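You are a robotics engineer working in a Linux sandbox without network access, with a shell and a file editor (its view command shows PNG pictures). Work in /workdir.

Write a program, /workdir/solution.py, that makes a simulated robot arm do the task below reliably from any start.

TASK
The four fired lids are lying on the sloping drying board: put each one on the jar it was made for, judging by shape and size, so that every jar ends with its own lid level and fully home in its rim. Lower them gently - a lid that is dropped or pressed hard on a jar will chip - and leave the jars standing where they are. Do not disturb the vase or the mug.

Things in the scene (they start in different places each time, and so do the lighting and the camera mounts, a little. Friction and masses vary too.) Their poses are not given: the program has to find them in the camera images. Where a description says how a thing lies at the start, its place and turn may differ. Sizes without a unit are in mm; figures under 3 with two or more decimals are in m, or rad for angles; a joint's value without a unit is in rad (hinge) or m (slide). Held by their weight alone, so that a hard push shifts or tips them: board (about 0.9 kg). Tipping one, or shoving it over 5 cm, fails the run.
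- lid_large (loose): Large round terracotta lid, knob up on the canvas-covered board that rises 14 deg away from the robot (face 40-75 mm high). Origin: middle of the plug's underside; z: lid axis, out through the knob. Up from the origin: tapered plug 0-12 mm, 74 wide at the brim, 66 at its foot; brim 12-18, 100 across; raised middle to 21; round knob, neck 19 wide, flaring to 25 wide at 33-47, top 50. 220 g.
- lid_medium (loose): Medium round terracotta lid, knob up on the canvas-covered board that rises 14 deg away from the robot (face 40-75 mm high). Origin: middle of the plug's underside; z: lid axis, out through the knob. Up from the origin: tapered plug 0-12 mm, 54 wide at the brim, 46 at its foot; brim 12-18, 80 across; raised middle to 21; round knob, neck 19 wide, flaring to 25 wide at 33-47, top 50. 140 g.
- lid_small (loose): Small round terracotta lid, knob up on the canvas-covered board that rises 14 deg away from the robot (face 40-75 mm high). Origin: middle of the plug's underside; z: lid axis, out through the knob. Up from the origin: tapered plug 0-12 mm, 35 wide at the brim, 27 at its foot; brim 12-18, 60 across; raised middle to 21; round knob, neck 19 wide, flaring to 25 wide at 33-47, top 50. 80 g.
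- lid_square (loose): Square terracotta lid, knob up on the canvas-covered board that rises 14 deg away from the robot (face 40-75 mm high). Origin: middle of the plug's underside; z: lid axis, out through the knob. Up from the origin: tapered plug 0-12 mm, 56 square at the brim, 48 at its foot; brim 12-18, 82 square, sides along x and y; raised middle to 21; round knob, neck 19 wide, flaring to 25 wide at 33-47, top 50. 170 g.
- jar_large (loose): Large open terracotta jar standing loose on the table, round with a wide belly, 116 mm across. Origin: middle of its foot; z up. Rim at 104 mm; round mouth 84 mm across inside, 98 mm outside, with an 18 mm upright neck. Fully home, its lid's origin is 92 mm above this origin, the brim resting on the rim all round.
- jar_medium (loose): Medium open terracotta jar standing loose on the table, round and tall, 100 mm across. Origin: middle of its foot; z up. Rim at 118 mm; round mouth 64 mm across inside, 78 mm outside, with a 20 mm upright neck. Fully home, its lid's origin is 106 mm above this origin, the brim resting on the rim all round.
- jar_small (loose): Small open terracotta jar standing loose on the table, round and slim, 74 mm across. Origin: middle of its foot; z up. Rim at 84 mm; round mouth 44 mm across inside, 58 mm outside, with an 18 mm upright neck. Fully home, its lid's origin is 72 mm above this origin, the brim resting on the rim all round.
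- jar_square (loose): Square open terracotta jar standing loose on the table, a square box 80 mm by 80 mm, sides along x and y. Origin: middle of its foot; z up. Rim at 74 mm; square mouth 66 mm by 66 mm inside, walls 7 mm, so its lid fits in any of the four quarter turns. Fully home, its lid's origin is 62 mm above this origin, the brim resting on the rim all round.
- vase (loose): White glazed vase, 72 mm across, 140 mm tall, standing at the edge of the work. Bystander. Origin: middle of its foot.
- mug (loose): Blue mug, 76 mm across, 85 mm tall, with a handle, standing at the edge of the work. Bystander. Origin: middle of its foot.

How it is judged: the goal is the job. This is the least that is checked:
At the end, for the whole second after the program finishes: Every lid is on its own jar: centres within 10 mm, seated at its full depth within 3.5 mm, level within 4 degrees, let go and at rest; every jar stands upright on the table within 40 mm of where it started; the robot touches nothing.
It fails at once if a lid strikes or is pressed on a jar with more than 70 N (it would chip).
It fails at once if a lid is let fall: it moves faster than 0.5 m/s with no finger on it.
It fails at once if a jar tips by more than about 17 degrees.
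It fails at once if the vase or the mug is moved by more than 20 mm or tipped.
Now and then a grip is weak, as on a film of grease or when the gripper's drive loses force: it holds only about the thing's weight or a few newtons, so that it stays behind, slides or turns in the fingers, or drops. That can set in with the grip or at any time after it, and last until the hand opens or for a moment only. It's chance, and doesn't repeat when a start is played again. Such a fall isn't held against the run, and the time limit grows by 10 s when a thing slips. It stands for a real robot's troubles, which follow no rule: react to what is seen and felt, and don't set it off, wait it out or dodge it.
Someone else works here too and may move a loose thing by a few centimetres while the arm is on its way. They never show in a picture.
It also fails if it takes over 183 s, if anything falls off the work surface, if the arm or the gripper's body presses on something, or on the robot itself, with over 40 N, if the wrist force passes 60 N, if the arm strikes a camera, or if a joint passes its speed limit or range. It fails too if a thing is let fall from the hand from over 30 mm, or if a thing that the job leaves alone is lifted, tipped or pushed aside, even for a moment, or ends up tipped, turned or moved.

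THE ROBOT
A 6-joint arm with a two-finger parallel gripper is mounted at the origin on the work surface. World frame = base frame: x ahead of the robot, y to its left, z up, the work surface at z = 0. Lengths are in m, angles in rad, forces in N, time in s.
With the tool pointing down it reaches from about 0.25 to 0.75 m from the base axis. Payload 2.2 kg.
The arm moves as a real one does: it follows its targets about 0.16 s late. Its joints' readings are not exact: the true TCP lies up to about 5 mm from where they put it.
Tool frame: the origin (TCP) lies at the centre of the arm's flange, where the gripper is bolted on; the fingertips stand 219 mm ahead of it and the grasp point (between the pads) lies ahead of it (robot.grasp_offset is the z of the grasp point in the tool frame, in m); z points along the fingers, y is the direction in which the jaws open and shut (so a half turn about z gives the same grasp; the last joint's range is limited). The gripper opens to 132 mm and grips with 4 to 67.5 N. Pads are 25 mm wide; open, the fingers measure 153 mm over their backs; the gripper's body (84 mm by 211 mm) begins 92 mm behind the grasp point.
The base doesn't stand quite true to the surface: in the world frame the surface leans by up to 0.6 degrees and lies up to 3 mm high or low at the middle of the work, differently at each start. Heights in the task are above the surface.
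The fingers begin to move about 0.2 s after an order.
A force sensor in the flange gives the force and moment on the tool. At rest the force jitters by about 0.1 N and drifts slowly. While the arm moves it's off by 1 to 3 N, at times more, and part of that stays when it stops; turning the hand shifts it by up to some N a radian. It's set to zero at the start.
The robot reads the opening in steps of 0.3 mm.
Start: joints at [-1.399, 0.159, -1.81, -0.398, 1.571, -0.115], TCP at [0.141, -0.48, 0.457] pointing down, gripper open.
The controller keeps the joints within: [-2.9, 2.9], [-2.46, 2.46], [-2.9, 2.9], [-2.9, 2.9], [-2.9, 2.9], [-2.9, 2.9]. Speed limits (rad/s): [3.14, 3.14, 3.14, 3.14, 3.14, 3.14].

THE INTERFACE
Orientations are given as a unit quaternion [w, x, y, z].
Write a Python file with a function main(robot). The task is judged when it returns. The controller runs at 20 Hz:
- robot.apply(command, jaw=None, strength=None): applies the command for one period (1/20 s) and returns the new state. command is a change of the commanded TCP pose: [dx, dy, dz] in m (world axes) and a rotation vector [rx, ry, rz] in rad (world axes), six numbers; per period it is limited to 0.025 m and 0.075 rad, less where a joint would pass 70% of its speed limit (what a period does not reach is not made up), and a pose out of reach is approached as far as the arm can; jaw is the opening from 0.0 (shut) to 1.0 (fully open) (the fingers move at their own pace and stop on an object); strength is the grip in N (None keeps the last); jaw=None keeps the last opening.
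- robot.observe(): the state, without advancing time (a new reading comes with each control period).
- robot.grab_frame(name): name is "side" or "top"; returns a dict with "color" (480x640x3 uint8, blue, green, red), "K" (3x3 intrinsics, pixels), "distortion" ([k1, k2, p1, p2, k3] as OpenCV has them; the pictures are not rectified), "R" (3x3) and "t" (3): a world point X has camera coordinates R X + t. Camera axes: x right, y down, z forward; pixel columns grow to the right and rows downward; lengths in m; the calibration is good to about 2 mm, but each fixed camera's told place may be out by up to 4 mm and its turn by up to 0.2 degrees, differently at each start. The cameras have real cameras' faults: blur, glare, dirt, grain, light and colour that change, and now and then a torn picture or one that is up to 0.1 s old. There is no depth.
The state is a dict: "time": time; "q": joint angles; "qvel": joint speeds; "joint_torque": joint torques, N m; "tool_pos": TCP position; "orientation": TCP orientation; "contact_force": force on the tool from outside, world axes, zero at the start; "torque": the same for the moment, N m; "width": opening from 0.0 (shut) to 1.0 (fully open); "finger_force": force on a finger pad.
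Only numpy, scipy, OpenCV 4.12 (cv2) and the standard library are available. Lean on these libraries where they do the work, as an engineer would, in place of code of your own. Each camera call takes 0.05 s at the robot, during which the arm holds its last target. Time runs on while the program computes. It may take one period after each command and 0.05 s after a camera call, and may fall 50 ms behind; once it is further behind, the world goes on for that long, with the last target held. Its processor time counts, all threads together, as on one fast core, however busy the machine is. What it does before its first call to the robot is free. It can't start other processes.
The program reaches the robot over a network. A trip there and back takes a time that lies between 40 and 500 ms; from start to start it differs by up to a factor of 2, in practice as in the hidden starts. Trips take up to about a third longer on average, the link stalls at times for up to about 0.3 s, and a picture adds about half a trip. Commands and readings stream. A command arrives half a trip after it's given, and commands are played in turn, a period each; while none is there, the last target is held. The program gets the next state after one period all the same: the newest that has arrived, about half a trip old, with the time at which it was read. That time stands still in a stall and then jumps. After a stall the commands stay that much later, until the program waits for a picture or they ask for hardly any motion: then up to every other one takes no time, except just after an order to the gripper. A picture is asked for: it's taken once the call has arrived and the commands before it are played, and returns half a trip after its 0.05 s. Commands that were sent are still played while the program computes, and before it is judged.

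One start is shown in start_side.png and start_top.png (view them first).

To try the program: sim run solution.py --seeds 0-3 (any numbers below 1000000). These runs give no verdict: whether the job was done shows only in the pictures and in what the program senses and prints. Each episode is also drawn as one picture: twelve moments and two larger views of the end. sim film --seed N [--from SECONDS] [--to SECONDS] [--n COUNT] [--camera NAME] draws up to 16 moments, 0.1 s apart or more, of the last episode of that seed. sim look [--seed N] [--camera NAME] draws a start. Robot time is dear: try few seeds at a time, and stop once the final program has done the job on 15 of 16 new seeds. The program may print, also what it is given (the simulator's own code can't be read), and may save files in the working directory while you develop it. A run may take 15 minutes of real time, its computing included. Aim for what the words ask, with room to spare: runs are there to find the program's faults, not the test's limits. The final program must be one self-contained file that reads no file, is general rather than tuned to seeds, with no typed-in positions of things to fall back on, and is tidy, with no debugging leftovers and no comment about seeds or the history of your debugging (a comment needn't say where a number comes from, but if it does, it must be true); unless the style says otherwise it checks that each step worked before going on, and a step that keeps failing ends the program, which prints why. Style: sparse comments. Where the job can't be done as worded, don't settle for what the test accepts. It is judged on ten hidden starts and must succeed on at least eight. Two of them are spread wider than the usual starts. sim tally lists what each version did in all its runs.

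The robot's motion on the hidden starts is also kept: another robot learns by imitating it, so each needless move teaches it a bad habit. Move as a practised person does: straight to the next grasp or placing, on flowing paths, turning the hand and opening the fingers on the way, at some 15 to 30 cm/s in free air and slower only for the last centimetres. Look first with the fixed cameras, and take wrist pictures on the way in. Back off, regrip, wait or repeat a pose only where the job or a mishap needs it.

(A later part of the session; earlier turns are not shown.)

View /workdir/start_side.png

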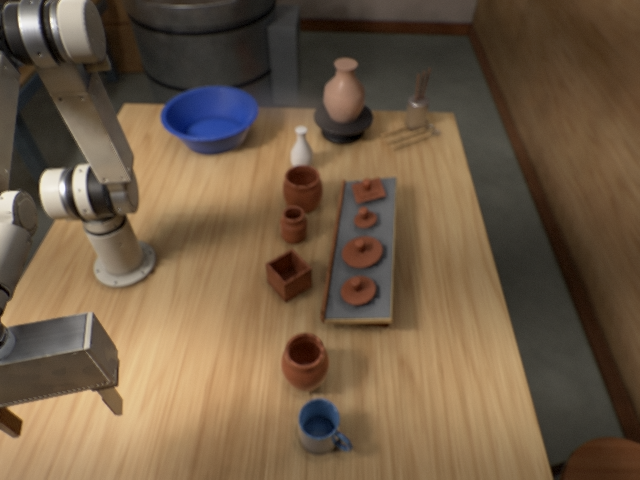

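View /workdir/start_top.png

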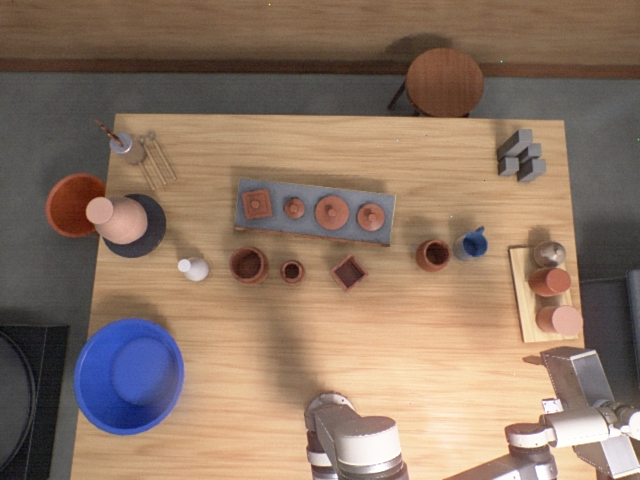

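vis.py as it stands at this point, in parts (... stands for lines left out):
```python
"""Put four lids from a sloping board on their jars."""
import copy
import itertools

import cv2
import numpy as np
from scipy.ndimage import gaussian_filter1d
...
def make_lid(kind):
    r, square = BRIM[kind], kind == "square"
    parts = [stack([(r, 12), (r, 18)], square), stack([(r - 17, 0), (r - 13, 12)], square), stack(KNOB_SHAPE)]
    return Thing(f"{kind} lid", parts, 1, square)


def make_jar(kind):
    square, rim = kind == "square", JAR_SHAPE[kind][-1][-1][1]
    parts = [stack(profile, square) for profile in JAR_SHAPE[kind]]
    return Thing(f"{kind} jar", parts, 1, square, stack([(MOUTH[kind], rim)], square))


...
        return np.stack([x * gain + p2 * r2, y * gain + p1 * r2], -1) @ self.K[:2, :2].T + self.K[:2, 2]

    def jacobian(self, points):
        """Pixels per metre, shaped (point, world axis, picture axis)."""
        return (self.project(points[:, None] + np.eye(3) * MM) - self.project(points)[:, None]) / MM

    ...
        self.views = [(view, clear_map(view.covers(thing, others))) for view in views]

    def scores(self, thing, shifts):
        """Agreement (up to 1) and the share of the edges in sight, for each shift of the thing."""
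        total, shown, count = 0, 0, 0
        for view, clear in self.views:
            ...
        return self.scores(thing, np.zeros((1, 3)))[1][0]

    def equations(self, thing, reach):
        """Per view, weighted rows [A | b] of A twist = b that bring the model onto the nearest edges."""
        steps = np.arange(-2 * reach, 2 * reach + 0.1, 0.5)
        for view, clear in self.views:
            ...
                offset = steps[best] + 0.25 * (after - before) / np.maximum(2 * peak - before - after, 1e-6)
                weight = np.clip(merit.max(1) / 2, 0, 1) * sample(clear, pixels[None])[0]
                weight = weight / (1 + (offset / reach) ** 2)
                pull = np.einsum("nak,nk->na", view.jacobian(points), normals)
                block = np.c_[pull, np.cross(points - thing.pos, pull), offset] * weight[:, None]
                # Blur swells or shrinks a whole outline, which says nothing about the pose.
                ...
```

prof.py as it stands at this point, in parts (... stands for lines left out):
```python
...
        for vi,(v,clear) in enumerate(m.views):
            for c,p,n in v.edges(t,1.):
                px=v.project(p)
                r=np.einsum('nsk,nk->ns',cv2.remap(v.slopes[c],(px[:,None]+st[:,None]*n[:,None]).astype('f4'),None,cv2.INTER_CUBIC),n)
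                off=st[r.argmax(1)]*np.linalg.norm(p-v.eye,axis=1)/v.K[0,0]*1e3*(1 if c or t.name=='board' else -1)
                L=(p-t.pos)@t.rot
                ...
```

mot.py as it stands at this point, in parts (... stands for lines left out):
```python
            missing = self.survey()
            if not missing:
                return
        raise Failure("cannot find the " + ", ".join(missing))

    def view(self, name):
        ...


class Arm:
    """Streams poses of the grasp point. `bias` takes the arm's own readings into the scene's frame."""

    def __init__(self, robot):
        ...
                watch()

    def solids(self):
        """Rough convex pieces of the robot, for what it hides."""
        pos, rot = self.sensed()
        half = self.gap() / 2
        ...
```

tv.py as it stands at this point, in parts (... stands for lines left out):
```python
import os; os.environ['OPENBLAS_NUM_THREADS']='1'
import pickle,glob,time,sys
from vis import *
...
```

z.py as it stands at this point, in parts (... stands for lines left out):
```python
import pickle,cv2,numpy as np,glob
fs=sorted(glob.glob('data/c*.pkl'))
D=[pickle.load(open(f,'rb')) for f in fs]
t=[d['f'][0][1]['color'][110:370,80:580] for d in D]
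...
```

```bash
cd /workdir; cat > solution.py <<'E'
"""Put four lids from a sloping board on their jars.

Things are found by fitting the outlines of their known shapes in both cameras. Each lid is taken by
its knob, levelled on the way, and lowered until the wrist feels it at its full depth.
"""
import copy
import itertools

import cv2
import numpy as np
from scipy.ndimage import gaussian_filter1d, uniform_filter1d
from scipy.spatial import ConvexHull
from scipy.spatial.transform import Rotation

X, Y, Z = np.eye(3)
MM = 1e-3

KINDS = ("large", "medium", "small", "square")
BRIM = dict(large=50, medium=40, small=30, square=41)
MOUTH = dict(large=42, medium=32, small=22, square=33)
# Shapes are convex stacks of (half width, height) in mm.
JAR_SHAPE = dict(
    large=[[(43, 0), (53, 20), (56.5, 48), (56, 65), (49, 86)], [(49, 86), (49, 104)]],
    medium=[[(31, 0), (41, 22), (47.5, 54), (47.5, 75), (39, 98)], [(39, 98), (39, 118)]],
    small=[[(31, 0), (34.5, 15), (36, 50), (29, 66)], [(29, 66), (29, 84)]],
    square=[[(40, 0), (40, 74)]])
BYSTANDER_SHAPE = dict(
    vase=[[(22, 0), (33, 25), (34, 45), (27, 70), (13, 105)], [(12, 105), (16, 140)]],
    mug=[[(38, 0), (38, 85)]])
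KNOB_SHAPE = [(9.5, 21), (12.5, 33), (12.5, 47), (10, 50)]
PLUG, GRIP_HEIGHT = 12 * MM, 40 * MM
SLOPE, BOARD_HEIGHT, BOARD_HALF = np.radians(14), 0.0575, np.array([0.073, 0.236])

FAINT, FOUND, SURE = 0.25, 0.38, 0.55  # edge agreement
HIDDEN, ON_PLAIN, ON_CLAY = 0, 1, 2  # what a point of an outline is seen against

PERIOD, OPENING, FINGERTIP = 0.05, 0.132, 12 * MM
GAP, GRIP_FORCE = 0.06, 16.0
TOUCH_FORCE, BUMP_FORCE = 3.5, 22.0
DOWN = np.array([[0.0, -1, 0], [-1, 0, 0], [0, 0, -1]])
TRIES, TIME_LIMIT = 5, 170.0


class Failure(Exception):
    """The job cannot go on."""


class Mishap(Exception):
    """A step went wrong and may be tried again."""


# ---------------------------------------------------------------- geometry

def turn(vector):
    return Rotation.from_rotvec(vector).as_matrix()


def rotvec(matrix):
    return Rotation.from_matrix(matrix).as_rotvec()


def norm(v):
    return np.linalg.norm(v, axis=-1)


def unit(v):
    return v / (norm(v)[..., None] + 1e-12)


def tilt(axis):
    return np.arccos(np.clip(axis[2], -1, 1))


def lean(axis):
    """The shortest rotation from upright to the axis."""
    return turn(unit(np.cross(Z, axis)) * tilt(axis))


def stack(profile, square=False):
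    angles = (np.arange(4) + 0.5) * np.pi / 2 if square else np.arange(32) * np.pi / 16
    ring = np.c_[np.cos(angles), np.sin(angles), 0 * angles] * (2 ** 0.5 if square else 1)
    return np.vstack([ring * r + Z * z for r, z in profile]) * MM


def grid(xs, ys, zs=(0.0,)):
    return np.stack(np.meshgrid(xs, ys, zs), -1).reshape(-1, 3).astype(float)


def span(half, step=4 * MM):
    return np.arange(-round(half / step), round(half / step) + 1) * step


def lengths(points):
    return np.r_[0, norm(np.diff(points, axis=0)).cumsum()]


def resample(marks, along, rows):
    return np.stack([np.interp(marks, along, column) for column in rows.T], -1)


# ---------------------------------------------------------------- models

class Thing:
    """Convex parts at a pose. A mouth is a ring that is darker inside, a brim one that is brighter."""

    def __init__(self, name, parts, clay=False, square=False, mouth=None, brim=None):
        self.name, self.parts, self.clay, self.square = name, parts, clay, square
        self.mouth, self.brim = mouth, brim
        self.pos, self.rot = np.zeros(3), np.eye(3)
        corners = np.vstack(parts)
        self.height, self.radius = corners[:, 2].max(), norm(corners[:, :2]).max()

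    @property
    def axis(self):
        return self.rot[:, 2]

    def at(self, pos, rot=None):
        other = copy.copy(self)
        other.pos, other.rot = pos, self.rot if rot is None else rot
        return other

    def moved(self, twist):
        return self.at(self.pos + twist[:3], turn(twist[3:]) @ self.rot)

    def world(self, points):
        return points @ self.rot.T + self.pos

    def solids(self):
        return [self.world(part) for part in self.parts]

    def twists(self, slides=None, tilts=()):
        """Allowed motions as columns; by default those that keep it flat on its support."""
        slides = self.rot.T[:2] if slides is None else slides
        turns = [*tilts, self.axis * self.square]
        return np.array([np.r_[v, 0, 0, 0] for v in slides] + [np.r_[0, 0, 0, w] for w in turns]).T

    def spins(self, count=8):
        return [self.rot @ turn(Z * np.pi / 2 * i / count) for i in range(count if self.square else 1)]


def make_lid(kind):
    r, square = BRIM[kind], kind == "square"
    parts = [stack([(r, 12), (r, 18)], square), stack([(r - 17, 0), (r - 13, 12)], square), stack(KNOB_SHAPE)]
    return Thing(f"{kind} lid", parts, True, square, brim=stack([(r, 16)], square))


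def make_jar(kind, closed=False):
    square, rim = kind == "square", JAR_SHAPE[kind][-1][-1][1]
    parts = [stack(profile, square) for profile in JAR_SHAPE[kind]]
    if closed:
        parts += [part + Z * (rim * MM - PLUG) for part in make_lid(kind).parts]
    return Thing(f"{kind} jar", parts, True, square, None if closed else stack([(MOUTH[kind], rim)], square))


# ---------------------------------------------------------------- vision

def hull(pixels):
    return cv2.convexHull(pixels.astype(np.float32), returnPoints=False)[:, 0]


def outward(polygon):
    return unit((np.roll(polygon, -1, 0) - polygon)[:, ::-1] * [1, -1])


def outside(pixels, polygons, margin):
    clear = np.ones(len(pixels), bool)
    for polygon in polygons:
        normals = outward(polygon)
        clear &= (pixels @ normals.T - (polygon * normals).sum(1)).max(1) > margin
    return clear


def sample(image, pixels, how=cv2.INTER_LINEAR):
    return cv2.remap(image, pixels.astype(np.float32), None, how)


class View:
    """One picture, as gradients of redness (channel 0) and brightness (1), with its corrected camera."""

    def __init__(self, frame, correction):
        self.K, self.distortion = frame["K"], frame["distortion"]
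        self.R, self.eye = frame["R"], -frame["R"].T @ frame["t"]
        self.correction = np.zeros(6)
        self.correct(correction)
        self.color = frame["color"].astype(np.float32)
        _, green, red = cv2.split(cv2.GaussianBlur(self.color, (0, 0), 0.8))
        light = np.sqrt(red + green + 20)
        self.slopes, self.directions, self.arm = [], [], []
        for channel, floor in ((cv2.GaussianBlur((red - green) / light, (0, 0), 0.8), 0.06), (light, 0.12)):
            gx, gy = (cv2.Sobel(channel, cv2.CV_32F, 1 - i, i, scale=1 / 8) for i in (0, 1))
            size = cv2.magnitude(gx, gy)
            noise = floor + 1.5 * float(np.median(size[::4, ::4]))
            scale = np.sqrt((size ** 2 + cv2.dilate(size, np.ones((5, 5))) ** 2) / 2 + noise ** 2)
            self.slopes.append(cv2.merge([gx / noise, gy / noise]))
            self.directions.append(cv2.merge([gx / scale, gy / scale]))

    def correct(self, twist):
        self.eye, self.R = self.eye - twist[:3], self.R @ turn(twist[3:])
        self.correction = self.correction + twist

    def project(self, points):
        c = (points - self.eye) @ self.R.T
        x, y = c[..., 0] / c[..., 2], c[..., 1] / c[..., 2]
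        k1, k2, p1, p2, k3 = self.distortion
        r2 = np.minimum(x * x + y * y, 1.1)  # the lens model folds back far outside the picture
        gain = 1 + r2 * (k1 + r2 * (k2 + r2 * k3)) + 2 * (p1 * y + p2 * x)
        return np.stack([x * gain + p2 * r2, y * gain + p1 * r2], -1) @ self.K[:2, :2].T + self.K[:2, 2]

    def jacobian(self, points):
        """Pixels per metre, shaped (point, world axis, picture axis)."""
        return (self.project(points[:, None] + np.eye(3) * MM) - self.project(points)[:, None]) / MM

    def polygons(self, solids):
        return [pixels[hull(pixels)] for pixels in map(self.project, solids)]

    def backdrop(self, thing, others):
        """A map of where the thing would be hidden, or seen against other terracotta."""
        def depth(t):
            return norm(t.world(Z * t.height * 0.7) - self.eye)
        layers = [(ON_CLAY, o.solids()) for o in others if o.clay and depth(o) >= depth(thing)]
        layers += [(HIDDEN, o.solids()) for o in others if depth(o) < depth(thing)] + [(HIDDEN, self.arm)]
        labels = np.full(self.color.shape[:2], ON_PLAIN, np.uint8)
        for label, solids in layers:
            for polygon in self.polygons(solids):
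                corners = np.round(polygon).astype(np.int32)
                cv2.fillConvexPoly(labels, corners, label)
                if label == HIDDEN:
                    cv2.polylines(labels, [corners], True, label, 2)
        return labels

    def trace(self, solid, spacing):
        """Evenly spaced points on a convex solid's outline, and their outward normals in the picture."""
        pixels = self.project(solid)
        order = hull(pixels)
        loop = np.r_[order, order[0]]
        along = lengths(pixels[loop])
        marks = np.arange(spacing / 2, along[-1], spacing)
        return resample(marks, along, solid[loop]), outward(pixels[order])[np.searchsorted(along, marks) - 1]

    def edges(self, thing, spacing):
        """Expected edges: (channel, backdrops they show against, points, directions of rise)."""
        solids = thing.solids()
        polygons = self.polygons(solids)
        outline = []
        for solid, own in zip(solids, polygons):
            points, normals = self.trace(solid, spacing)
            shown = outside(self.project(points), [p for p in polygons if p is not own], 0.3)
            outline.append(np.c_[points, -normals if thing.clay else normals][shown])
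        outline = np.vstack(outline)
        yield 0, ON_PLAIN, outline[:, :3], outline[:, 3:]
        if thing.mouth is not None:
            yield 1, ON_PLAIN | ON_CLAY, *self.trace(thing.world(thing.mouth), spacing * 0.7)
        if thing.brim is not None:
            points, normals = self.trace(thing.world(thing.brim), spacing)
            yield 1, ON_CLAY, points, -normals


class Matcher:
    """Matches one thing's edges against some views, leaving out what the arm and the others hide."""

    def __init__(self, thing, views, others=()):
        self.views = [(view, view.backdrop(thing, others)) for view in views]
        self.alone = not others

    def edges(self, view, thing, spacing):
        return [edge for edge in view.edges(thing, spacing) if edge[1] != ON_CLAY or not self.alone]

    def scores(self, thing, shifts):
        """Agreement (up to 1) and the share of the edges in sight, for each shift of the thing."""
        total, shown, count = 0, 0, 0
        for view, backdrop in self.views:
            for channel, against, points, normals in self.edges(view, thing, 3.0):
                pixels = view.project(points) + np.tensordot(shifts, view.jacobian(points), (1, 1))
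                seen = (sample(backdrop, pixels, cv2.INTER_NEAREST) & against) > 0
                directions = sample(view.directions[channel], pixels)
                agreement = directions[..., 0] * normals[:, 0] + directions[..., 1] * normals[:, 1]
                total = total + (seen * agreement * abs(agreement)).sum(1)
                shown, count = shown + seen.sum(1), count + len(points) * (against != ON_CLAY)
        return total / np.maximum(shown, 0.3 * count), shown / count

    def score(self, thing):
        return self.scores(thing, np.zeros((1, 3)))[0][0]

    def in_sight(self, thing):
        return self.scores(thing, np.zeros((1, 3)))[1][0]

    def equations(self, thing, reach):
        """Per view, weighted rows [A | b] of A twist = b that bring the model onto the nearest edges."""
        steps = span(2 * reach, 0.5)
        for view, backdrop in self.views:
            rows = []
            for channel, against, points, normals in self.edges(view, thing, 2.0):
                pixels = view.project(points)
                slopes = sample(view.slopes[channel], pixels[:, None] + steps[:, None] * normals[:, None])
                rise = np.einsum("nsk,nk->ns", slopes, normals)
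                peaks = (rise[:, 1:-1] > rise[:, :-2]) & (rise[:, 1:-1] >= rise[:, 2:])
                merit = peaks * rise[:, 1:-1] * np.exp(-0.5 * (steps[1:-1] / reach) ** 2)
                best, each = merit.argmax(1) + 1, np.arange(len(points))
                before, peak, after = (rise[each, best + i] for i in (-1, 0, 1))
                offset = steps[best] + 0.25 * (after - before) / np.maximum(2 * peak - before - after, 1e-6)
                seen = (sample(backdrop, pixels[None], cv2.INTER_NEAREST)[0] & against) > 0
                weight = seen * np.clip(merit.max(1) / 2, 0, 1) / (1 + (offset / reach) ** 2)
                pull = np.einsum("nak,nk->na", view.jacobian(points), normals)
                block = np.c_[pull, np.cross(points - thing.pos, pull), offset] * weight[:, None]
                # Blur swells or shrinks a whole outline, which says nothing about the pose.
                rows.append(block - 0.85 * np.outer(weight, weight @ block) / (weight @ weight + 1))
            yield np.vstack(rows)

    def fit(self, thing, twists=None, reaches=(3, 2, 1.5, 1.5)):
        twists = thing.twists() if twists is None else twists
        damping = np.eye(6, 7) * [50, 50, 50, 3, 3, 3, 0]
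        for reach in reaches:
            rows = np.vstack([*self.equations(thing, reach), damping])
            thing = thing.moved(twists @ np.linalg.lstsq(rows[:, :6] @ twists, rows[:, 6], rcond=None)[0])
        return thing

    def search(self, thing, places, rots=None, twists=None, keep=2):
        """The best few distinct (score, thing) among the places and rotations, best first."""
        tiles = np.floor((places - places.min(0))[:, :2] / 0.15) @ [1, 100]
        guesses, chosen = [], []
        for rot, tile in itertools.product(rots or thing.spins(), np.unique(tiles)):
            near = places[tiles == tile]
            trial = thing.at(near.mean(0), rot)
            scores = self.scores(trial, near - trial.pos)[0]
            guesses.append((scores.max(), trial.at(near[scores.argmax()])))
        for _, guess in ranked(guesses):
            if all(norm(guess.pos - other.pos) > 0.015 for other in chosen):
                chosen.append(guess)
        fits = [self.fit(guess, twists) for guess in chosen[:keep]]
        return ranked((self.score(fit), fit) for fit in fits)


def ranked(candidates):
    return sorted(candidates, key=lambda candidate: -candidate[0])


def tint(view, points, clay):
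    """How much the picture stands out at the points as terracotta, or else as white or blue."""
    blue, green, red = cv2.split(cv2.pyrDown(cv2.pyrDown(view.color)))
    image = (red - 1.4 * green + 0.4 * blue if clay else blue - red) / (red + 20)
    image = cv2.blur(cv2.morphologyEx(image, cv2.MORPH_TOPHAT, np.ones((19, 19))), (5, 5))
    column, row = np.clip(view.project(points) / 4 + 0.5, 0, np.array(image.shape[::-1]) - 1).astype(int).T
    return image[row, column]


def promising(places, views, clay, share):
    rank = sum(tint(view, places + Z * 0.06, clay).argsort().argsort() for view in views)
    return places[rank >= np.quantile(rank, 1 - share)]


def assign(candidates):
    """The best choice of one candidate from each list in which no two share a place."""
    def merit(choice):
        clashes = sum(norm(a.pos - b.pos) < 0.05 for (_, a), (_, b) in itertools.combinations(choice, 2))
        return sum(score for score, _ in choice) - clashes
    return [thing for _, thing in max(itertools.product(*candidates), key=merit)]


def find_board(views):
    cell = 6 * MM
    axis, size = span(0.42, cell), np.round(2 * BOARD_HALF / cell).astype(int) | 1
    greys, guesses = [], []
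    for view in views:
        blue, _, red = cv2.split(cv2.GaussianBlur(view.color, (0, 0), 1.2))
        warmth = (red - blue) / (red + blue + 10)
        wood = np.median(warmth[160:360:3, 160:480:3])
        greys.append(np.clip((wood - warmth) / max(wood, 0.1) * 2 - 0.5, 0, 1) * (red < 245))
    for yaw in np.radians(span(60, 3)):
        rot = turn(Z * yaw)
        places = (grid(axis, axis) @ rot.T + [0.5, 0, BOARD_HEIGHT]).reshape(len(axis), -1, 3)
        seen = [sample(grey, view.project(places)) for grey, view in zip(greys, views)]
        grey = np.min(seen, 0) + 0.3 * np.mean(seen, 0)
        inner, outer = (cv2.boxFilter(grey, -1, tuple(size + pad), normalize=False) for pad in (0, 12))
        merit = (inner - 2 * (outer - inner)) * (abs(norm(places) - 0.55) < 0.25)
        guesses.append((merit.max(), places.reshape(-1, 3)[merit.argmax()], rot @ turn(-Y * SLOPE)))
    board = Thing("board", [grid(*np.outer(BOARD_HALF, (-1, 1)))], square=True).at(*ranked(guesses)[0][1:])
    return Matcher(board, views).fit(board, reaches=(5, 4, 3, 2, 1.5))


def adjust(board, lids, jars, views):
    """Fit the things, the table's height and lean, the board's height and the camera mounts together."""
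    things = [board, *lids, *jars]
    spread = np.r_[2 * MM, 0.006, 0.006, 1.5 * MM, np.tile(np.repeat([2.3 * MM, 0.002], 3), len(views)),
                   np.tile([0.05, 0.05, 0.5], len(things))]
    first, total = 4 + 6 * len(views), np.zeros(len(spread))
    matchers = [Matcher(t, views, [o for o in things[1:] if o is not t]) for t in things]
    for reach in (3, 2, 1.5, 1.5):
        rows, goals, bases = [np.diag(1 / spread)], [-total / spread], []
        for i, (thing, matcher) in enumerate(zip(things, matchers)):
            basis = np.zeros((6, len(spread)))
            basis[2, :4] = 1, thing.pos[0] - 0.5, thing.pos[1], i <= len(lids)
            basis[:, first + 3 * i:first + 3 * i + 3] = thing.twists()
            bases.append(basis)
            for v, equations in enumerate(matcher.equations(thing, reach)):
                seen = basis.copy()
                seen[:, 4 + 6 * v:10 + 6 * v] = np.eye(6)
                seen[:3, 7 + 6 * v:10 + 6 * v] = np.cross(np.eye(3), thing.pos - views[v].eye).T
                equations = equations / (1.2 if thing.clay else 8)
                rows.append(equations[:, :6] @ seen)
                goals.append(equations[:, 6])
        rows, goals = np.vstack(rows), np.concatenate(goals)
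        step = np.linalg.solve(rows.T @ rows, rows.T @ goals)
        total += step
        things = [thing.moved(basis @ step) for thing, basis in zip(things, bases)]
        for view, twist in zip(views, step[4:first].reshape(-1, 6)):
            view.correct(twist)
    return things


class Scene:
    """Where everything is, in the frame on which the two cameras agree. `lids` are those not yet home."""

    def __init__(self, robot):
        self.robot = robot
        self.corrections = dict(top=np.zeros(6), side=np.zeros(6))
        self.board, self.lids, self.jars, self.bystanders = None, {}, {}, {}
        self.unseen_height = 0.0
        for _ in range(TRIES):
            missing = self.survey()
            if not missing:
                return
        raise Failure("cannot find the " + ", the ".join(missing))

    def view(self, name):
        return View(self.robot.grab_frame(name), self.corrections[name])

    def things(self, but=None):
        every = [*self.lids.values(), *self.jars.values(), *self.bystanders.values()]
        return [thing for thing in every if but is None or thing.name != but.name]

    def matcher(self, thing, views):
        return Matcher(thing, views, self.things(thing))

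    def over_board(self, points, margin=0.0):
        offsets = (points - self.board.pos)[..., :2] @ self.board.rot[:2, :2]
        return (abs(offsets) < BOARD_HALF + margin).all(-1)

    def floor(self):
        places = grid(np.arange(0.1, 0.8, 4 * MM), span(0.58))
        return places[(norm(places) > 0.23) & (norm(places) < 0.8) & ~self.over_board(places, 0.01)]

    def canvas(self):
        return self.board.world(grid(*map(span, BOARD_HALF - 0.015)))

    def survey(self):
        views = [self.view(name) for name in self.corrections]
        self.board = board = find_board(views)
        matcher, spots = Matcher(board, views), promising(self.floor(), views, True, 0.1)
        lids = assign([matcher.search(make_lid(k).at(board.pos, board.rot), self.canvas()) for k in KINDS])
        jars = assign([matcher.search(make_jar(k), spots) for k in KINDS])
        things = adjust(board, lids, jars, views)
        self.board, self.lids, self.jars = things[0], dict(zip(KINDS, things[1:])), dict(zip(KINDS, things[5:]))
        missing = [t.name for t in things if self.matcher(t, views).score(t) < FOUND]
        if not missing:
            self.corrections = {name: view.correction for name, view in zip(self.corrections, views)}
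            self.find_bystanders(views)
        return missing

    def find_bystanders(self, views):
        spots = promising(self.floor(), views, False, 0.3)[::2]
        for name, shape in BYSTANDER_SHAPE.items():
            thing = Thing(name, [stack(profile) for profile in shape])
            score, thing = Matcher(thing, views).search(thing, spots)[0]
            if score > FOUND:
                self.bystanders[name] = thing
            else:
                self.unseen_height = max(self.unseen_height, thing.height)

    def track(self, thing, views, sight=0.2):
        """The thing as it is now, if it is hidden, has stayed or was slid a few centimetres; else None."""
        matcher = self.matcher(thing, views)
        if matcher.in_sight(thing) < sight:
            return thing
        refit = matcher.fit(thing)
        score = matcher.score(refit)
        if score < SURE:
            best, moved = matcher.search(thing, thing.world(grid(span(0.068), span(0.068))))[0]
            if best > max(FOUND, score + 0.1):
                score, refit = best, moved
        if score < FAINT:
            return None
        return refit if score > matcher.score(thing) + 0.08 else thing

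    def update(self, views, but=None):
        """Follow the things that are well in sight; returns the kinds of the lids that have gone."""
        gone = []
        for group in (self.jars, self.lids, self.bystanders):
            for key, thing in group.items():
                if thing is not but:
                    now = self.track(thing, views, sight=0.6)
                    group[key] = now or thing
                    if now is None and group is self.lids:
                        gone.append(key)
        return gone

    def seat(self, kind):
        """The lid as it lies when home."""
        jar = self.jars[kind]
        return make_lid(kind).at(jar.pos + Z * (make_jar(kind).height - PLUG), jar.rot)

    def set_closed(self, kind, closed):
        jar = self.jars[kind]
        self.jars[kind] = make_jar(kind, closed).at(jar.pos, jar.rot)
        if closed:
            del self.lids[kind]
        else:
            self.lids[kind] = self.seat(kind)

    def vacant(self, places, lid):
        """The places near the lid's last one that nothing else takes up."""
        free = norm((places - lid.pos)[:, :2]) < 0.25
        for other in self.things(lid):
            top = other.pos[2] + (other.height if other.brim is None else 0.03) - 0.02
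            free &= (norm((places - other.pos)[:, :2]) > 0.7 * other.radius + 0.01) | (places[:, 2] > top)
        return places[free]

    def find_lying_flat(self, lid, views):
        """The best (score, lid) flat on the board or on the table."""
        table = self.floor() + Z * np.mean([jar.pos[2] for jar in self.jars.values()])
        found = [(0.0, lid)]
        for places, rot in ((self.canvas(), self.board.rot), (table, np.eye(3))):
            places = self.vacant(places, lid)
            if len(places):
                evidence = np.max([tint(view, places + Z * 0.018, True) for view in views], 0)
                places = places[evidence.argsort()[-2500:]]
                for _, guess in Matcher(lid, views).search(lid.at(lid.pos, rot), places, keep=3):
                    matcher = self.matcher(guess, views)
                    guess = matcher.fit(guess)
                    found.append((matcher.score(guess) * min(1, matcher.in_sight(guess) / 0.4), guess))
        return ranked(found)[0]

    def find_anyhow(self, lid, views):
        """The best (score, lid) at any height and tilt; it takes both cameras."""
        places = grid(span(0.2, 0.012), span(0.2, 0.012), np.arange(0.015, 0.16, 0.012))
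        places = self.vacant(places + lid.pos * [1, 1, 0], lid)
        evidence, fresh = [], 0
        for view in views:
            seen = tint(view, places, True)
            evidence.append(np.clip(seen / np.quantile(seen, 0.95), 0, 1))
            known = view.polygons([solid for other in self.things(lid) for solid in other.solids()])
            fresh = fresh + evidence[-1] * outside(view.project(places), known, 2)
        evidence = np.min(evidence, 0) * fresh
        centres = [jar.world(Z * jar.height) for jar in self.jars.values() if norm((jar.pos - lid.pos)[:2]) < 0.15]
        for _ in range(3):
            centres.append(places[evidence.argmax()])
            evidence = evidence * (norm(places - centres[-1]) > 0.035)
        leans = [turn(turn(Z * 2 * np.pi * i / count) @ X * np.radians(angle))
                 for angle, count in ((0, 1), (20, 6), (40, 10), (65, 12), (125, 12)) for i in range(count)]
        shifts, found = grid(*[span(0.024, 6 * MM)] * 3), []
        for centre in centres:
            matcher, guesses = self.matcher(lid.at(centre, np.eye(3)), views), []
            for tip, spin in itertools.product(leans, lid.at(centre, np.eye(3)).spins(4)):
                trial = lid.at(centre - tip[:, 2] * 0.015, tip @ spin)
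                merit = np.prod(matcher.scores(trial, shifts), 0)
                guesses.append((merit.max(), trial.at(trial.pos + shifts[merit.argmax()])))
            found += [self.fit_freely(guess, views) for _, guess in ranked(guesses)[:5]]
        return ranked(found)[0]

    def fit_freely(self, lid, views):
        matcher = self.matcher(lid, views)
        lid = matcher.fit(lid, lid.twists(np.eye(3), lid.rot.T[:2]), (3, 2, 2, 1.5, 1.5))
        return matcher.score(lid) * min(1, matcher.in_sight(lid) / 0.7), lid

    def skyline(self, points, radius, but=None):
        """The top of the tallest thing within the radius of each point."""
        rise = ((points - self.board.pos)[:, :2] @ self.board.rot[:2, 0] + radius).clip(-0.04, BOARD_HALF[0])
        tops = self.over_board(points, radius + 0.008) * (self.board.pos[2] + rise * np.tan(SLOPE))
        for solid in (solid for thing in self.things(but) for solid in thing.solids()):
            centre = solid.mean(0)
            near = norm((points - centre)[:, :2]) < radius + norm((solid - centre)[:, :2]).max()
            tops = np.maximum(tops, near * solid[:, 2].max())
        return tops


# ---------------------------------------------------------------- motion

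def heading(rot):
    """The yaw of the line on which the jaws open."""
    return np.arctan2(-rot[1, 1], -rot[0, 1])


def wrist_strain(rot, pos):
    """How far the heading lies outside the range in which the last joint keeps clear of its stop."""
    return max(0, np.arctan2(pos[1], pos[0]) - 1.2 - heading(rot), abs(heading(rot)) - 1.55)


def robot_solids(pos, rot, gap):
    """Rough convex pieces of the robot, for what it hides."""
    parts = [grid((-0.042, 0.042), (-0.11, 0.11), (-0.2, -0.1))]
    parts += [grid((-0.015, 0.015), side * (gap / 2 + np.array([-MM, 0.013])), (-0.1, 0.012)) for side in (-1, 1)]
    wrist = pos - rot[:, 2] * 0.27 + grid((-0.07, 0.07), (-0.08, 0.08), (-0.05, 0.08))
    shoulder = pos * [0.2, 0.2, 0] + grid((-0.14, 0.14), (-0.14, 0.14), (0.3, 0.68))
    return [part @ rot.T + pos for part in parts] + [np.vstack([wrist, shoulder])]


class Arm:
    """Streams poses of the grasp point. `bias` takes the arm's own readings into the scene's frame."""

    def __init__(self, robot):
        self.robot, self.state = robot, robot.observe()
        self.bias, self.stride = np.zeros(3), np.zeros(3)
        self.pos, self.rot = self.sensed()

    def sensed(self):
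        rot = Rotation.from_quat(self.state["orientation"], scalar_first=True).as_matrix()
        return self.state["tool_pos"] + rot[:, 2] * self.robot.grasp_offset + self.bias, rot

    def gap(self):
        return self.state["width"] * OPENING

    def holds_knob(self):
        return 0.016 < self.gap() < 0.031

    def shift_bias(self, shift):
        self.bias, self.pos = self.bias + shift, self.pos + shift

    def step(self, pos=None, rot=None, gap=None):
        pos, rot = self.pos if pos is None else pos, self.rot if rot is None else rot
        self.stride = pos - self.pos
        travel = self.stride - (rot[:, 2] - self.rot[:, 2]) * self.robot.grasp_offset
        grip = {} if gap is None else dict(jaw=gap / OPENING, strength=GRIP_FORCE)
        self.state = self.robot.apply(np.r_[travel, rotvec(rot @ self.rot.T)], **grip)
        self.pos, self.rot = pos, rot

    def set_gap(self, gap, periods):
        for i in range(periods):
            self.step(gap=None if i else gap)

    def settle(self):
        """Brake, let the readings catch up, and carry on from where the arm really is."""
        for _ in range(6):
            self.step(self.pos + 0.7 * self.stride)
        since = self.state["time"]
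        for _ in range(30):
            self.step()
            if self.state["time"] > since + 0.3 and norm(self.state["qvel"]) < 0.03:
                break
        pos, rot = self.sensed()
        if norm(pos - self.pos) > 8 * MM and norm(self.state["contact_force"]) < 10:
            self.pos, self.rot = pos, rot

    def plan(self, corners, rot, speed, accel):
        """Timed poses along the corners, rounded off; the hand turns once it is under way."""
        corners = np.array([self.pos, *corners])
        along = lengths(corners) + np.linspace(0, 2 * MM, len(corners))
        marks = np.linspace(0, along[-1], int(along[-1] / MM) + 20)
        points = np.pad(resample(marks, along, corners), ((80, 80), (0, 0)), "reflect", reflect_type="odd")
        points = gaussian_filter1d(points, 18, axis=0)[80:-80]
        swing, straight = rotvec(rot @ self.rot.T), min(0.025, along[-1] / 4)
        share = np.interp(marks, [straight, along[-1] - straight / 2], [0, 1])
        share = share ** 2 * (3 - 2 * share)
        steps = np.maximum(np.diff(lengths(points)), np.diff(share) * norm(swing) * speed / 0.9) + 1e-9
        bend = norm(np.diff(unit(np.diff(points, axis=0)), axis=0)) / steps[1:]
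        limit = np.r_[0, np.minimum(speed ** 2, 2 * accel / (bend + 1e-6)), 0]
        gain = 2 * accel * np.r_[0, steps.cumsum()]
        pace = np.sqrt(np.minimum(np.minimum.accumulate(limit - gain) + gain,
                                  np.minimum.accumulate((limit + gain)[::-1])[::-1] - gain).clip(1e-12))
        times = np.r_[0, (2 * steps / (pace[1:] + pace[:-1])).cumsum()]
        timed = resample(np.arange(0, times[-1] + 2 * PERIOD, PERIOD), times, np.c_[points, share])
        timed = uniform_filter1d(timed, 3, axis=0, mode="nearest")
        return [(row[:3], turn(swing * row[3]) @ self.rot) for row in timed]

    def move(self, corners, rot=None, speed=0.28, accel=0.7, gap=None, watch=None):
        before = self.state["contact_force"]
        for i, pose in enumerate(self.plan(corners, self.rot if rot is None else rot, speed, accel)):
            self.step(*pose, gap=None if i else gap)
            if norm(self.state["contact_force"]) > max(BUMP_FORCE, norm(before) + 15):
                for back in self.plan([self.sensed()[0] + Z * 5 * MM], self.rot, speed, 3.0):
                    self.step(*back)
                raise Mishap("the hand ran into something")
            if watch:
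                watch()

    def feel(self, goal, clear, beyond):
        """Creep straight to the goal and up to `beyond` past it; nothing is expected before the last `clear`.

        Returns None, or how far short of the goal it touched and the change of the wrist's load.
        """
        way = unit(goal - self.pos)
        loads, stop = [], -1.5 * MM
        for _ in range(160):
            short = (goal - self.sensed()[0]) @ way
            loads.append(np.r_[self.state["contact_force"], self.state["torque"]])
            load = np.mean(loads[-2:], 0) - np.median(loads[-24:], 0)
            if -load[:3] @ way > TOUCH_FORCE:
                return short, load
            if short < -beyond:
                break
            # The readings come late, so the target is kept only a little ahead of them.
            stop = min(stop, short - 3.5 * MM)
            left = (goal - self.pos) @ way
            room = left - max(stop, min(short, clear) - 8 * MM)
            self.step(self.pos + way * np.clip(room, 0, 0.8 * MM))
        return None


# ---------------------------------------------------------------- the job

class Job:
    def __init__(self, robot):
        self.robot, self.scene, self.arm = robot, Scene(robot), Arm(robot)
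        self.hold = None  # the lid in the hand, posed in the hand's frame
        self.fallen = set()
        self.depth_errors = [0.0]

    def run(self):
        for _ in range(3):
            while self.scene.lids:
                self.put_on(self.next_kind())
            self.arm.move([self.arm.pos - self.arm.rot[:, 2] * 0.07])
            if self.all_home():
                print("All four lids are on their jars.")
                return
        raise Failure("not seated: " + ", ".join(lid.name for lid in self.scene.lids.values()))

    def next_kind(self):
        """The least travel, with the tallest jar closed last so that its knob is not in the hand's way."""
        lids, jars = self.scene.lids, self.scene.jars

        def cost(order):
            starts = [self.arm.pos] + [jars[k].pos for k in order]
            return sum(norm((lids[k].pos - s)[:2]) for k, s in zip(order, starts)) + ("medium" in order[:-1])
        return min(itertools.permutations(lids), key=cost)[0]

    def put_on(self, kind):
        for tries_left in reversed(range(TRIES)):
            if self.arm.state["time"] > TIME_LIMIT:
                raise Failure(f"no time left for the {kind} lid")
            try:
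                if self.hold is None:
                    self.pick(kind)
                self.place(kind)
            except Mishap as mishap:
                print(f"{self.arm.state['time']:.1f} s, {kind} lid: {mishap}")
                if not tries_left:
                    raise Failure(f"the {kind} lid went wrong {TRIES} times") from mishap
                self.recover(kind)
            if kind not in self.scene.lids:
                return

    def look(self, *names):
        views = [self.scene.view(name) for name in names]
        self.arm.state = self.robot.observe()
        for view in views:
            view.arm = robot_solids(*self.arm.sensed(), self.arm.gap())
        return views

    def held(self, pos, rot):
        return self.hold.at(pos + rot @ self.hold.pos, rot @ self.hold.rot)

    def set_hold(self, lid):
        pos, rot = self.arm.sensed()[0], self.arm.rot
        self.hold = lid.at(rot.T @ (lid.pos - pos), rot.T @ lid.rot)

    def check_grip(self):
        if self.hold is not None and not self.arm.holds_knob():
            raise Mishap("it slipped out of the fingers")

    def travel(self, goal, rot):
        """One arc to the goal, as low as the things on the way allow."""
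        arm, hold = self.arm, self.hold
        radius, hang = (0.045, FINGERTIP) if hold is None else (hold.radius, norm(hold.pos))
        share = np.linspace(0, 1, 50)
        way = arm.pos + np.outer(share, goal - arm.pos)
        nearest = min(0.3, norm(arm.pos[:2]), norm(goal[:2]))
        way[:, :2] *= np.maximum(1, nearest / norm(way[:, :2]))[:, None]
        tops = self.scene.skyline(way, radius + 0.012, hold)
        if norm((goal - arm.pos)[:2]) > 0.07:
            tops = np.maximum(tops, self.scene.unseen_height) + 0.012
            way[[0, -1], 2] += 0.025 * (arm.pos[2] < 0.2), 0.012
        profile = np.c_[share, np.maximum(way[:, 2], tops + hang + 0.01)]
        crest = np.sort(ConvexHull(np.vstack([profile, [[0, -1], [1, -1]]])).vertices)[:-2]
        way[:, 2] = np.interp(share, *profile[crest].T)
        arm.move([*way, goal], rot, gap=GAP if hold is None else None, watch=self.check_grip)

    def crowding(self, pos, rot, lid):
        """How deep the open hand would reach into the things around the lid."""
        hand = np.vstack([grid(span(0.042, 0.014), span(0.105, 0.015), [-0.092]),
                          grid((-0.013, 0.013), (-0.04, -0.02, 0.02, 0.04), (FINGERTIP, -0.02, -0.05))])
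        points = hand @ rot.T + pos
        return max(0, (self.scene.skyline(points, 4 * MM, lid) + 6 * MM - points[:, 2]).max())

    def placing(self, kind, hold, rot):
        """The easiest (cost, hand rotation) in which a lid, now held with this rotation, fits its jar."""
        jar = self.scene.jars[kind]
        level = lean(rot @ hold.axis).T @ rot
        turns = span(1.5, 0.15)
        if hold.square:
            turns = rotvec(jar.rot @ (level @ hold.rot).T)[2] + np.arange(-3, 4) * np.pi / 2
        options = [(angle, turn(Z * angle) @ level) for angle in turns]
        return min(((0.6 * abs(angle) + 0.6 * heading(r) ** 2 + 30 * wrist_strain(r, jar.pos), r)
                    for angle, r in options), key=lambda option: option[0])

    def grasping(self, kind):
        """The hand's rotation for the grasp: jaws along the slope, and the knob in the side camera's sight."""
        lid = self.scene.lids[kind]
        knob, options = lid.world(Z * GRIP_HEIGHT), []
        for yaw, pitch in itertools.product(span(1.5, 0.1), span(0.6, 0.3) if kind in self.fallen else [0]):
            rot = lean(lid.axis) @ turn(Z * yaw) @ DOWN @ turn(Y * pitch)
            reach = norm((knob - rot[:, 2] * self.robot.grasp_offset)[:2])
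            if tilt(-rot[:, 2]) < 0.62 and not wrist_strain(rot, knob) and 0.24 < reach < 0.76:
                options.append((0.3 * yaw ** 2 + 8 * rot[2, 0] ** 2 + 10 * pitch ** 2, rot))
        least, best = np.inf, None
        for cost, rot in sorted(options, key=lambda option: option[0]):
            if cost < least:
                cost += self.placing(kind, lid.at(lid.pos, rot.T @ lid.rot), rot)[0]
            if cost < least:
                crowding = self.crowding(knob, rot, lid)
                if cost + 500 * crowding < least and crowding < 12 * MM:
                    least, best = cost + 500 * crowding, rot
        if best is None:
            raise Failure(f"the hand cannot get at the knob of the {lid.name}, "
                          f"which lies tilted by {np.degrees(tilt(lid.axis)):.0f} degrees")
        return best

    def pick(self, kind):
        arm, scene = self.arm, self.scene
        for _ in range(TRIES):
            lid, rot = scene.lids[kind], self.grasping(kind)
            self.travel(lid.world(Z * GRIP_HEIGHT) - rot[:, 2] * 0.042, rot)
            now = scene.track(lid, self.look("side")) or scene.track(lid, self.look("side"))
            if now is None:
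                raise Mishap("it is no longer where it was")
            scene.lids[kind] = now
            if norm(now.pos - lid.pos) < 6 * MM:
                break
            print(f"The {lid.name} has moved by {norm(now.pos - lid.pos) / MM:.0f} mm.")
        else:
            raise Mishap("it does not stay put")
        if norm(arm.sensed()[0] - arm.pos) > 0.02 or arm.gap() < GAP - 0.01:
            raise Mishap("the hand did not get there open")
        knob = now.world(Z * GRIP_HEIGHT)
        if kind in self.fallen:
            arm.move([knob - rot[:, 2] * 0.02], speed=0.08)
            touch = arm.feel(knob - rot[:, 2] * 1.5 * MM, 0.02, -2 * MM)
            if touch:
                arm.move([arm.sensed()[0] - rot[:, 2] * 3 * MM])
        else:
            arm.move([knob], speed=0.1, accel=0.45)
        arm.set_gap(0.0, 9)
        views = self.look("side")
        for _ in range(12):
            if arm.gap() > 0.027 or arm.state["finger_force"] < 1:
                arm.step()
        if not arm.holds_knob():
            raise Mishap("the fingers missed the knob")
        # The jaws have centred the knob, which shows where the hand really is along them.
        near = now.world(grid(span(0.012), span(0.012)))
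        score, lid = scene.matcher(now, views).search(now, near, [now.rot])[0]
        lid = lid if score > FOUND else now
        offset = rot[:, 1] * ((lid.world(Z * GRIP_HEIGHT) - arm.sensed()[0]) @ rot[:, 1])
        if score > FOUND and kind not in self.fallen and norm(arm.bias + offset) < 0.012:
            arm.shift_bias(offset)
        else:
            lid = lid.at(lid.pos - offset)
        self.set_hold(lid)
        scene.update(views, but=now)

    def inspect_hold(self, views, settled):
        """Whether the lid has slid or turned in the fingers; once the arm has settled, take it as seen."""
        lid, jaws = self.held(self.arm.sensed()[0], self.arm.rot), self.arm.rot[:, 1]
        matcher = self.scene.matcher(lid, views)
        places = lid.pos + grid(span(0.008), np.arange(-0.02, 0.01, 0.004))[:, :2] @ [jaws, Z]
        score, seen = matcher.search(lid, places, None if settled else [lid.rot], lid.twists([jaws, Z]))[0]
        shift = seen.pos - lid.pos
        if settled and score > FOUND:
            self.set_hold(seen)
        return score < FAINT or abs(shift @ jaws) > 4 * MM or shift[2] < -5 * MM \
            or norm(rotvec(seen.rot @ lid.rot.T)) > 0.09

    def aim(self, kind):
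        """The hand's pose with the held lid home."""
        rot = self.placing(kind, self.hold, self.arm.rot)[1]
        return self.scene.seat(kind).pos - rot @ self.hold.pos + Z * np.mean(self.depth_errors), rot

    def hover(self, kind, doubt):
        """Bring the lid over its jar and check both in a picture; returns the hand's pose for home."""
        arm, scene = self.arm, self.scene
        home, rot = self.aim(kind)
        for _ in range(TRIES):
            self.travel(home + Z * (PLUG + 0.024), rot)
            views = self.look("side")
            self.check_grip()
            jar, scene.lids[kind] = scene.jars[kind], self.held(arm.pos, arm.rot)
            if doubt or scene.track(jar, views) is not jar or self.inspect_hold(views, settled=False):
                views = self.look("side")
                scene.jars[kind] = scene.track(jar, views) or jar
                self.inspect_hold(views, settled=True)
            home, rot = self.aim(kind)
            if norm((home - arm.pos)[:2]) < 0.012:
                return home, rot
            print(f"The {jar.name} has moved by {norm(scene.jars[kind].pos - jar.pos) / MM:.0f} mm.")
        raise Mishap("its jar does not stay put")

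    def place(self, kind):
        arm, nudge = self.arm, np.zeros(3)
        for attempt in range(4):
            home, rot = self.hover(kind, doubt=attempt > 0 or kind in self.fallen)
            arm.move([home + nudge + Z * (PLUG + 2 * MM)], rot, speed=0.08, accel=0.45, watch=self.check_grip)
            touch = arm.feel(home + nudge, PLUG, 9 * MM)
            self.check_grip()
            if touch is None:
                raise Mishap("it did not meet its jar")
            short, load = touch
            if short < 5 * MM:
                self.depth_errors.append(np.mean(self.depth_errors) + short)
                arm.set_gap(GAP, 5)
                self.hold = None
                self.scene.set_closed(kind, True)
                return
            print(f"The {kind} lid stopped {short / MM:.0f} mm short of home.")
            # The plug is on the rim, and the moment about its foot tells on which side.
            lever = self.held(*arm.sensed()).pos - arm.state["tool_pos"] - arm.bias
            contact = np.cross(Z, load[3:] - np.cross(lever, load[:3])) / load[2]
            nudge = nudge - unit(contact) * min(6 * MM, norm(contact) / 2)
            for _ in range(4):
                arm.step(arm.pos + Z * 3 * MM)
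        raise Failure(f"the {kind} lid does not go home in its jar")

    def step_aside(self, spot, views):
        """Move the least that lets both cameras see the surroundings of the spot."""
        arm = self.arm
        points, options = spot * [1, 1, 0] + grid(span(0.1, 0.05), span(0.1, 0.05), (0.02, 0.1)), []
        for bearing, reach in itertools.product(span(1.2, 0.15), (0.33, 0.45)):
            pos = turn(Z * bearing) @ [reach, 0, 0.24]
            rot = turn(Z * max(bearing - 1.1, np.clip(heading(arm.rot), -0.5, 0.5))) @ DOWN
            solids = robot_solids(pos, rot, GAP)
            clear = np.mean([outside(view.project(points), view.polygons(solids), 0) for view in views])
            options.append((clear - 0.15 * norm(pos - arm.pos), pos, rot))
        _, pos, rot = ranked(options)[0]
        if norm(pos - arm.pos) > 0.02:
            self.travel(pos, rot)

    def recover(self, kind):
        arm, scene = self.arm, self.scene
        if self.hold is not None:
            scene.lids[kind] = self.held(*arm.sensed())
        arm.settle()
        if self.hold is not None and arm.holds_knob():
            scene.update(self.look("top", "side"), but=scene.lids[kind])
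            return
        self.hold = None
        arm.set_gap(GAP, 1)
        views = self.find_again(kind, self.look("top", "side"))
        for other in scene.update(views, but=scene.lids[kind]):
            views = self.find_again(other, views)
        if self.lies_home(kind, scene.lids[kind], 3 * MM, 0.08):
            scene.set_closed(kind, True)

    def find_again(self, kind, views):
        scene, lid = self.scene, self.scene.lids[kind]
        score, found = scene.find_lying_flat(lid, views)
        self.fallen.discard(kind)
        if score < 0.68:
            self.step_aside(lid.pos, views)
            for _ in range(3):
                views = self.look("top", "side")
                scene.update(views, but=lid)
                score, found = scene.find_lying_flat(lid, views)
                if score < 0.68:
                    score, found = ranked([(score + 0.05, found), scene.fit_freely(found, views),
                                           scene.find_anyhow(lid, views)])[0]
                if score > FOUND:
                    break
            else:
                raise Failure(f"cannot find the {lid.name} again")
            self.fallen.add(kind)
        elif not scene.over_board(found.pos):
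            self.fallen.add(kind)
        scene.lids[kind] = found
        return views

    def lies_home(self, kind, lid, height, angle):
        offset = lid.pos - self.scene.seat(kind).pos
        return norm(offset[:2]) < 9 * MM and abs(offset[2]) < height and tilt(lid.axis) < angle

    def all_home(self):
        """Check the closed jars in both cameras; a lid that is off or askew is put back on the list."""
        scene, views = self.scene, self.look("top", "side")
        scene.update(views)
        for kind in KINDS:
            scene.set_closed(kind, False)
            seat = scene.lids[kind]
            matcher = scene.matcher(seat, views)
            lid = matcher.fit(seat)
            if matcher.in_sight(seat) > 0.25 and (matcher.score(lid) < FAINT or norm(lid.pos - seat.pos) > 9 * MM):
                print(f"The {kind} lid does not look seated.")
                views = self.find_again(kind, views)
            if self.lies_home(kind, scene.lids[kind], 4 * MM, 0.1):
                scene.set_closed(kind, True)
        return not scene.lids


def main(robot):
    cv2.setNumThreads(1)
    try:
        Job(robot).run()
    except (Failure, Mishap) as reason:
        print("Stopped:", reason)
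E
cat > off.py <<'E'
import os; os.environ['OPENBLAS_NUM_THREADS']='1'
import pickle,glob,time,sys
from solution import *
cv2.setNumThreads(1)
np.set_printoptions(precision=2,suppress=True,linewidth=200)
class Fake:
    grasp_offset=.2071
    def __init__(s,fr,st): s.fr=fr; s.st=st; s.i={'top':0,'side':0}
    def grab_frame(s,n):
        l=[f[1] for f in s.fr if f[0]==n]; s.i[n]+=1; return l[(s.i[n]-1)%len(l)]
    def observe(s): return s.st
def draw(view,things,s=3):
    im=cv2.resize(view.color.astype(np.uint8),None,fx=s,fy=s,interpolation=cv2.INTER_CUBIC)
    for t in things:
        for c,a,p,n in view.edges(t,4.):
            if a!=2:
              for q in (view.project(p)+.5)*s-.5: cv2.circle(im,tuple(np.round(q*8).astype(int)),5,(0,255,255*c),-1,cv2.LINE_AA,3)
    return im
if __name__=='__main__':
  for f in sorted(glob.glob('data/c*.pkl')):
    d=pickle.load(open(f,'rb')); r=Fake(d['f'],d['s0']); t=time.process_time(); j=Job(r); t=time.process_time()-t
    v=j.look('top','side'); s=j.scene
    t1=time.process_time(); g=[heading(j.grasping(k)) for k in KINDS]; t1=time.process_time()-t1
    print(f,'%.2f'%t,r.i['top']-1,np.array([s.matcher(t,v).score(t) for t in s.things()]),[b.pos[:2] for b in s.bystanders.values()],np.array(g),'%.3f'%t1)
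    print('      side',np.array([s.matcher(t,v[1:]).score(t) for t in s.things()]),np.array([norm(s.matcher(t,v[1:]).fit(t).pos-t.pos)*1e3 for t in s.things()]))
E
python3 off.py
```

```text
data/c00.pkl 0.81 1 [0.88 0.87 0.91 0.87 0.78 0.67 0.72 0.69 0.46 0.58] [array([0.51, 0.45]), array([ 0.5 , -0.46])] [ 0.1   0.1   0.1  -0.21] 0.015
      side [0.89 0.84 0.9  0.85 0.77 0.66 0.69 0.67 0.34 0.48] [0.58 0.78 0.18 0.11 0.18 1.12 0.51 0.08 2.   1.61]
data/c01.pkl 0.79 1 [0.95 0.94 0.94 0.85 0.83 0.81 0.8  0.75 0.51 0.49] [array([0.55, 0.45]), array([ 0.54, -0.39])] [-0.   -0.   -0.   -0.11] 0.015
      side [0.95 0.94 0.93 0.84 0.84 0.76 0.8  0.72 0.34 0.38] [0.06 0.07 0.03 0.9  0.1  0.87 0.1  0.16 2.16 2.81]
data/c02.pkl 0.71 1 [0.91 0.91 0.88 0.83 0.78 0.76 0.71 0.73 0.48 0.58] [array([ 0.49, -0.4 ]), array([ 0.5 , -0.42])] [-0.   -0.   -0.   -0.21] 0.014
      side [0.91 0.92 0.85 0.85 0.75 0.72 0.67 0.79 0.5  0.53] [0.07 0.13 0.87 0.46 0.85 0.9  0.59 0.04 0.95 0.71]
data/c03.pkl 0.80 1 [0.92 0.93 0.85 0.88 0.75 0.75 0.73 0.67 0.56] [array([ 0.53, -0.39])] [-0.09 -0.09 -0.09 -0.2 ] 0.014
      side [0.93 0.93 0.85 0.89 0.67 0.71 0.64 0.66 0.5 ] [0.24 0.09 0.32 0.3  0.32 0.07 0.35 0.11 0.2 ]
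data/c04.pkl 0.75 1 [0.91 0.9  0.89 0.81 0.7  0.68 0.64 0.64 0.5  0.46] [array([0.49, 0.44]), array([ 0.5 , -0.41])] [0.1 0.1 0.1 0.2] 0.012
      side [0.87 0.88 0.84 0.73 0.64 0.6  0.52 0.57 0.29 0.39] [0.14 0.23 0.24 0.77 0.32 1.85 1.24 0.36 1.28 2.86]
data/c05.pkl 0.70 1 [0.87 0.94 0.94 0.8  0.8  0.83 0.8  0.72 0.44 0.55] [array([ 0.51, -0.38]), array([ 0.51, -0.39])] [0.1 0.1 0.1 0.3] 0.013
      side [0.8  0.93 0.93 0.74 0.81 0.85 0.76 0.73 0.47 0.49] [0.53 0.16 0.3  0.84 0.14 0.02 0.14 0.59 2.2  3.1 ]
data/c06.pkl 0.71 1 [0.93 0.92 0.91 0.88 0.79 0.81 0.81 0.67 0.53 0.52] [array([0.51, 0.42]), array([ 0.55, -0.37])] [ 0.   0.   0.  -0.1] 0.011
      side [0.95 0.92 0.92 0.9  0.81 0.82 0.83 0.68 0.48 0.54] [0.14 0.47 0.05 0.25 0.37 0.06 0.08 1.13 2.56 0.49]
data/c07.pkl 0.70 1 [0.94 0.94 0.91 0.88 0.83 0.83 0.8  0.75 0.62 0.6 ] [array([0.5 , 0.41]), array([ 0.55, -0.42])] [0.   0.   0.   0.31] 0.013
      side [0.94 0.95 0.89 0.88 0.83 0.82 0.77 0.76 0.55 0.56] [0.14 0.23 0.97 0.3  0.14 0.15 0.67 0.33 4.44 0.84]
data/c08.pkl 0.68 1 [0.84 0.93 0.89 0.87 0.79 0.73 0.73 0.67 0.44 0.57] [array([ 0.51, -0.43]), array([ 0.52, -0.44])] [0. 0. 0. 0.] 0.010
      side [0.84 0.94 0.89 0.88 0.83 0.77 0.72 0.69 0.43 0.51] [0.97 0.1  0.13 0.25 0.12 0.09 0.36 0.46 1.35 0.32]
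data/c09.pkl 0.69 1 [0.94 0.94 0.89 0.88 0.76 0.81 0.8  0.68 0.57 0.66] [array([0.47, 0.45]), array([ 0.45, -0.41])] [-0.1  -0.1  -0.1   0.01] 0.011
      side [0.94 0.95 0.84 0.89 0.73 0.83 0.81 0.7  0.47 0.69] [0.16 0.29 0.08 0.15 0.05 0.12 0.31 0.48 2.15 0.08]
data/c10.pkl 0.73 1 [0.92 0.94 0.89 0.87 0.81 0.81 0.79 0.69 0.51 0.51] [array([0.52, 0.43]), array([ 0.52, -0.45])] [-0.09 -0.09 -0.09 -0.4 ] 0.016
      side [0.9  0.94 0.82 0.88 0.81 0.84 0.75 0.66 0.35 0.41] [0.12 0.23 0.72 0.22 0.02 0.17 0.33 0.22 1.73 1.7 ]
data/c11.pkl 0.71 1 [0.91 0.87 0.86 0.85 0.78 0.77 0.73 0.69 0.46 0.48] [array([0.51, 0.42]), array([ 0.53, -0.41])] [-0.09 -0.09 -0.09  0.01] 0.014
      side [0.95 0.95 0.93 0.85 0.78 0.74 0.71 0.72 0.52 0.49] [0.18 0.14 0.28 0.18 0.26 0.38 0.39 0.05 2.69 1.42]
```

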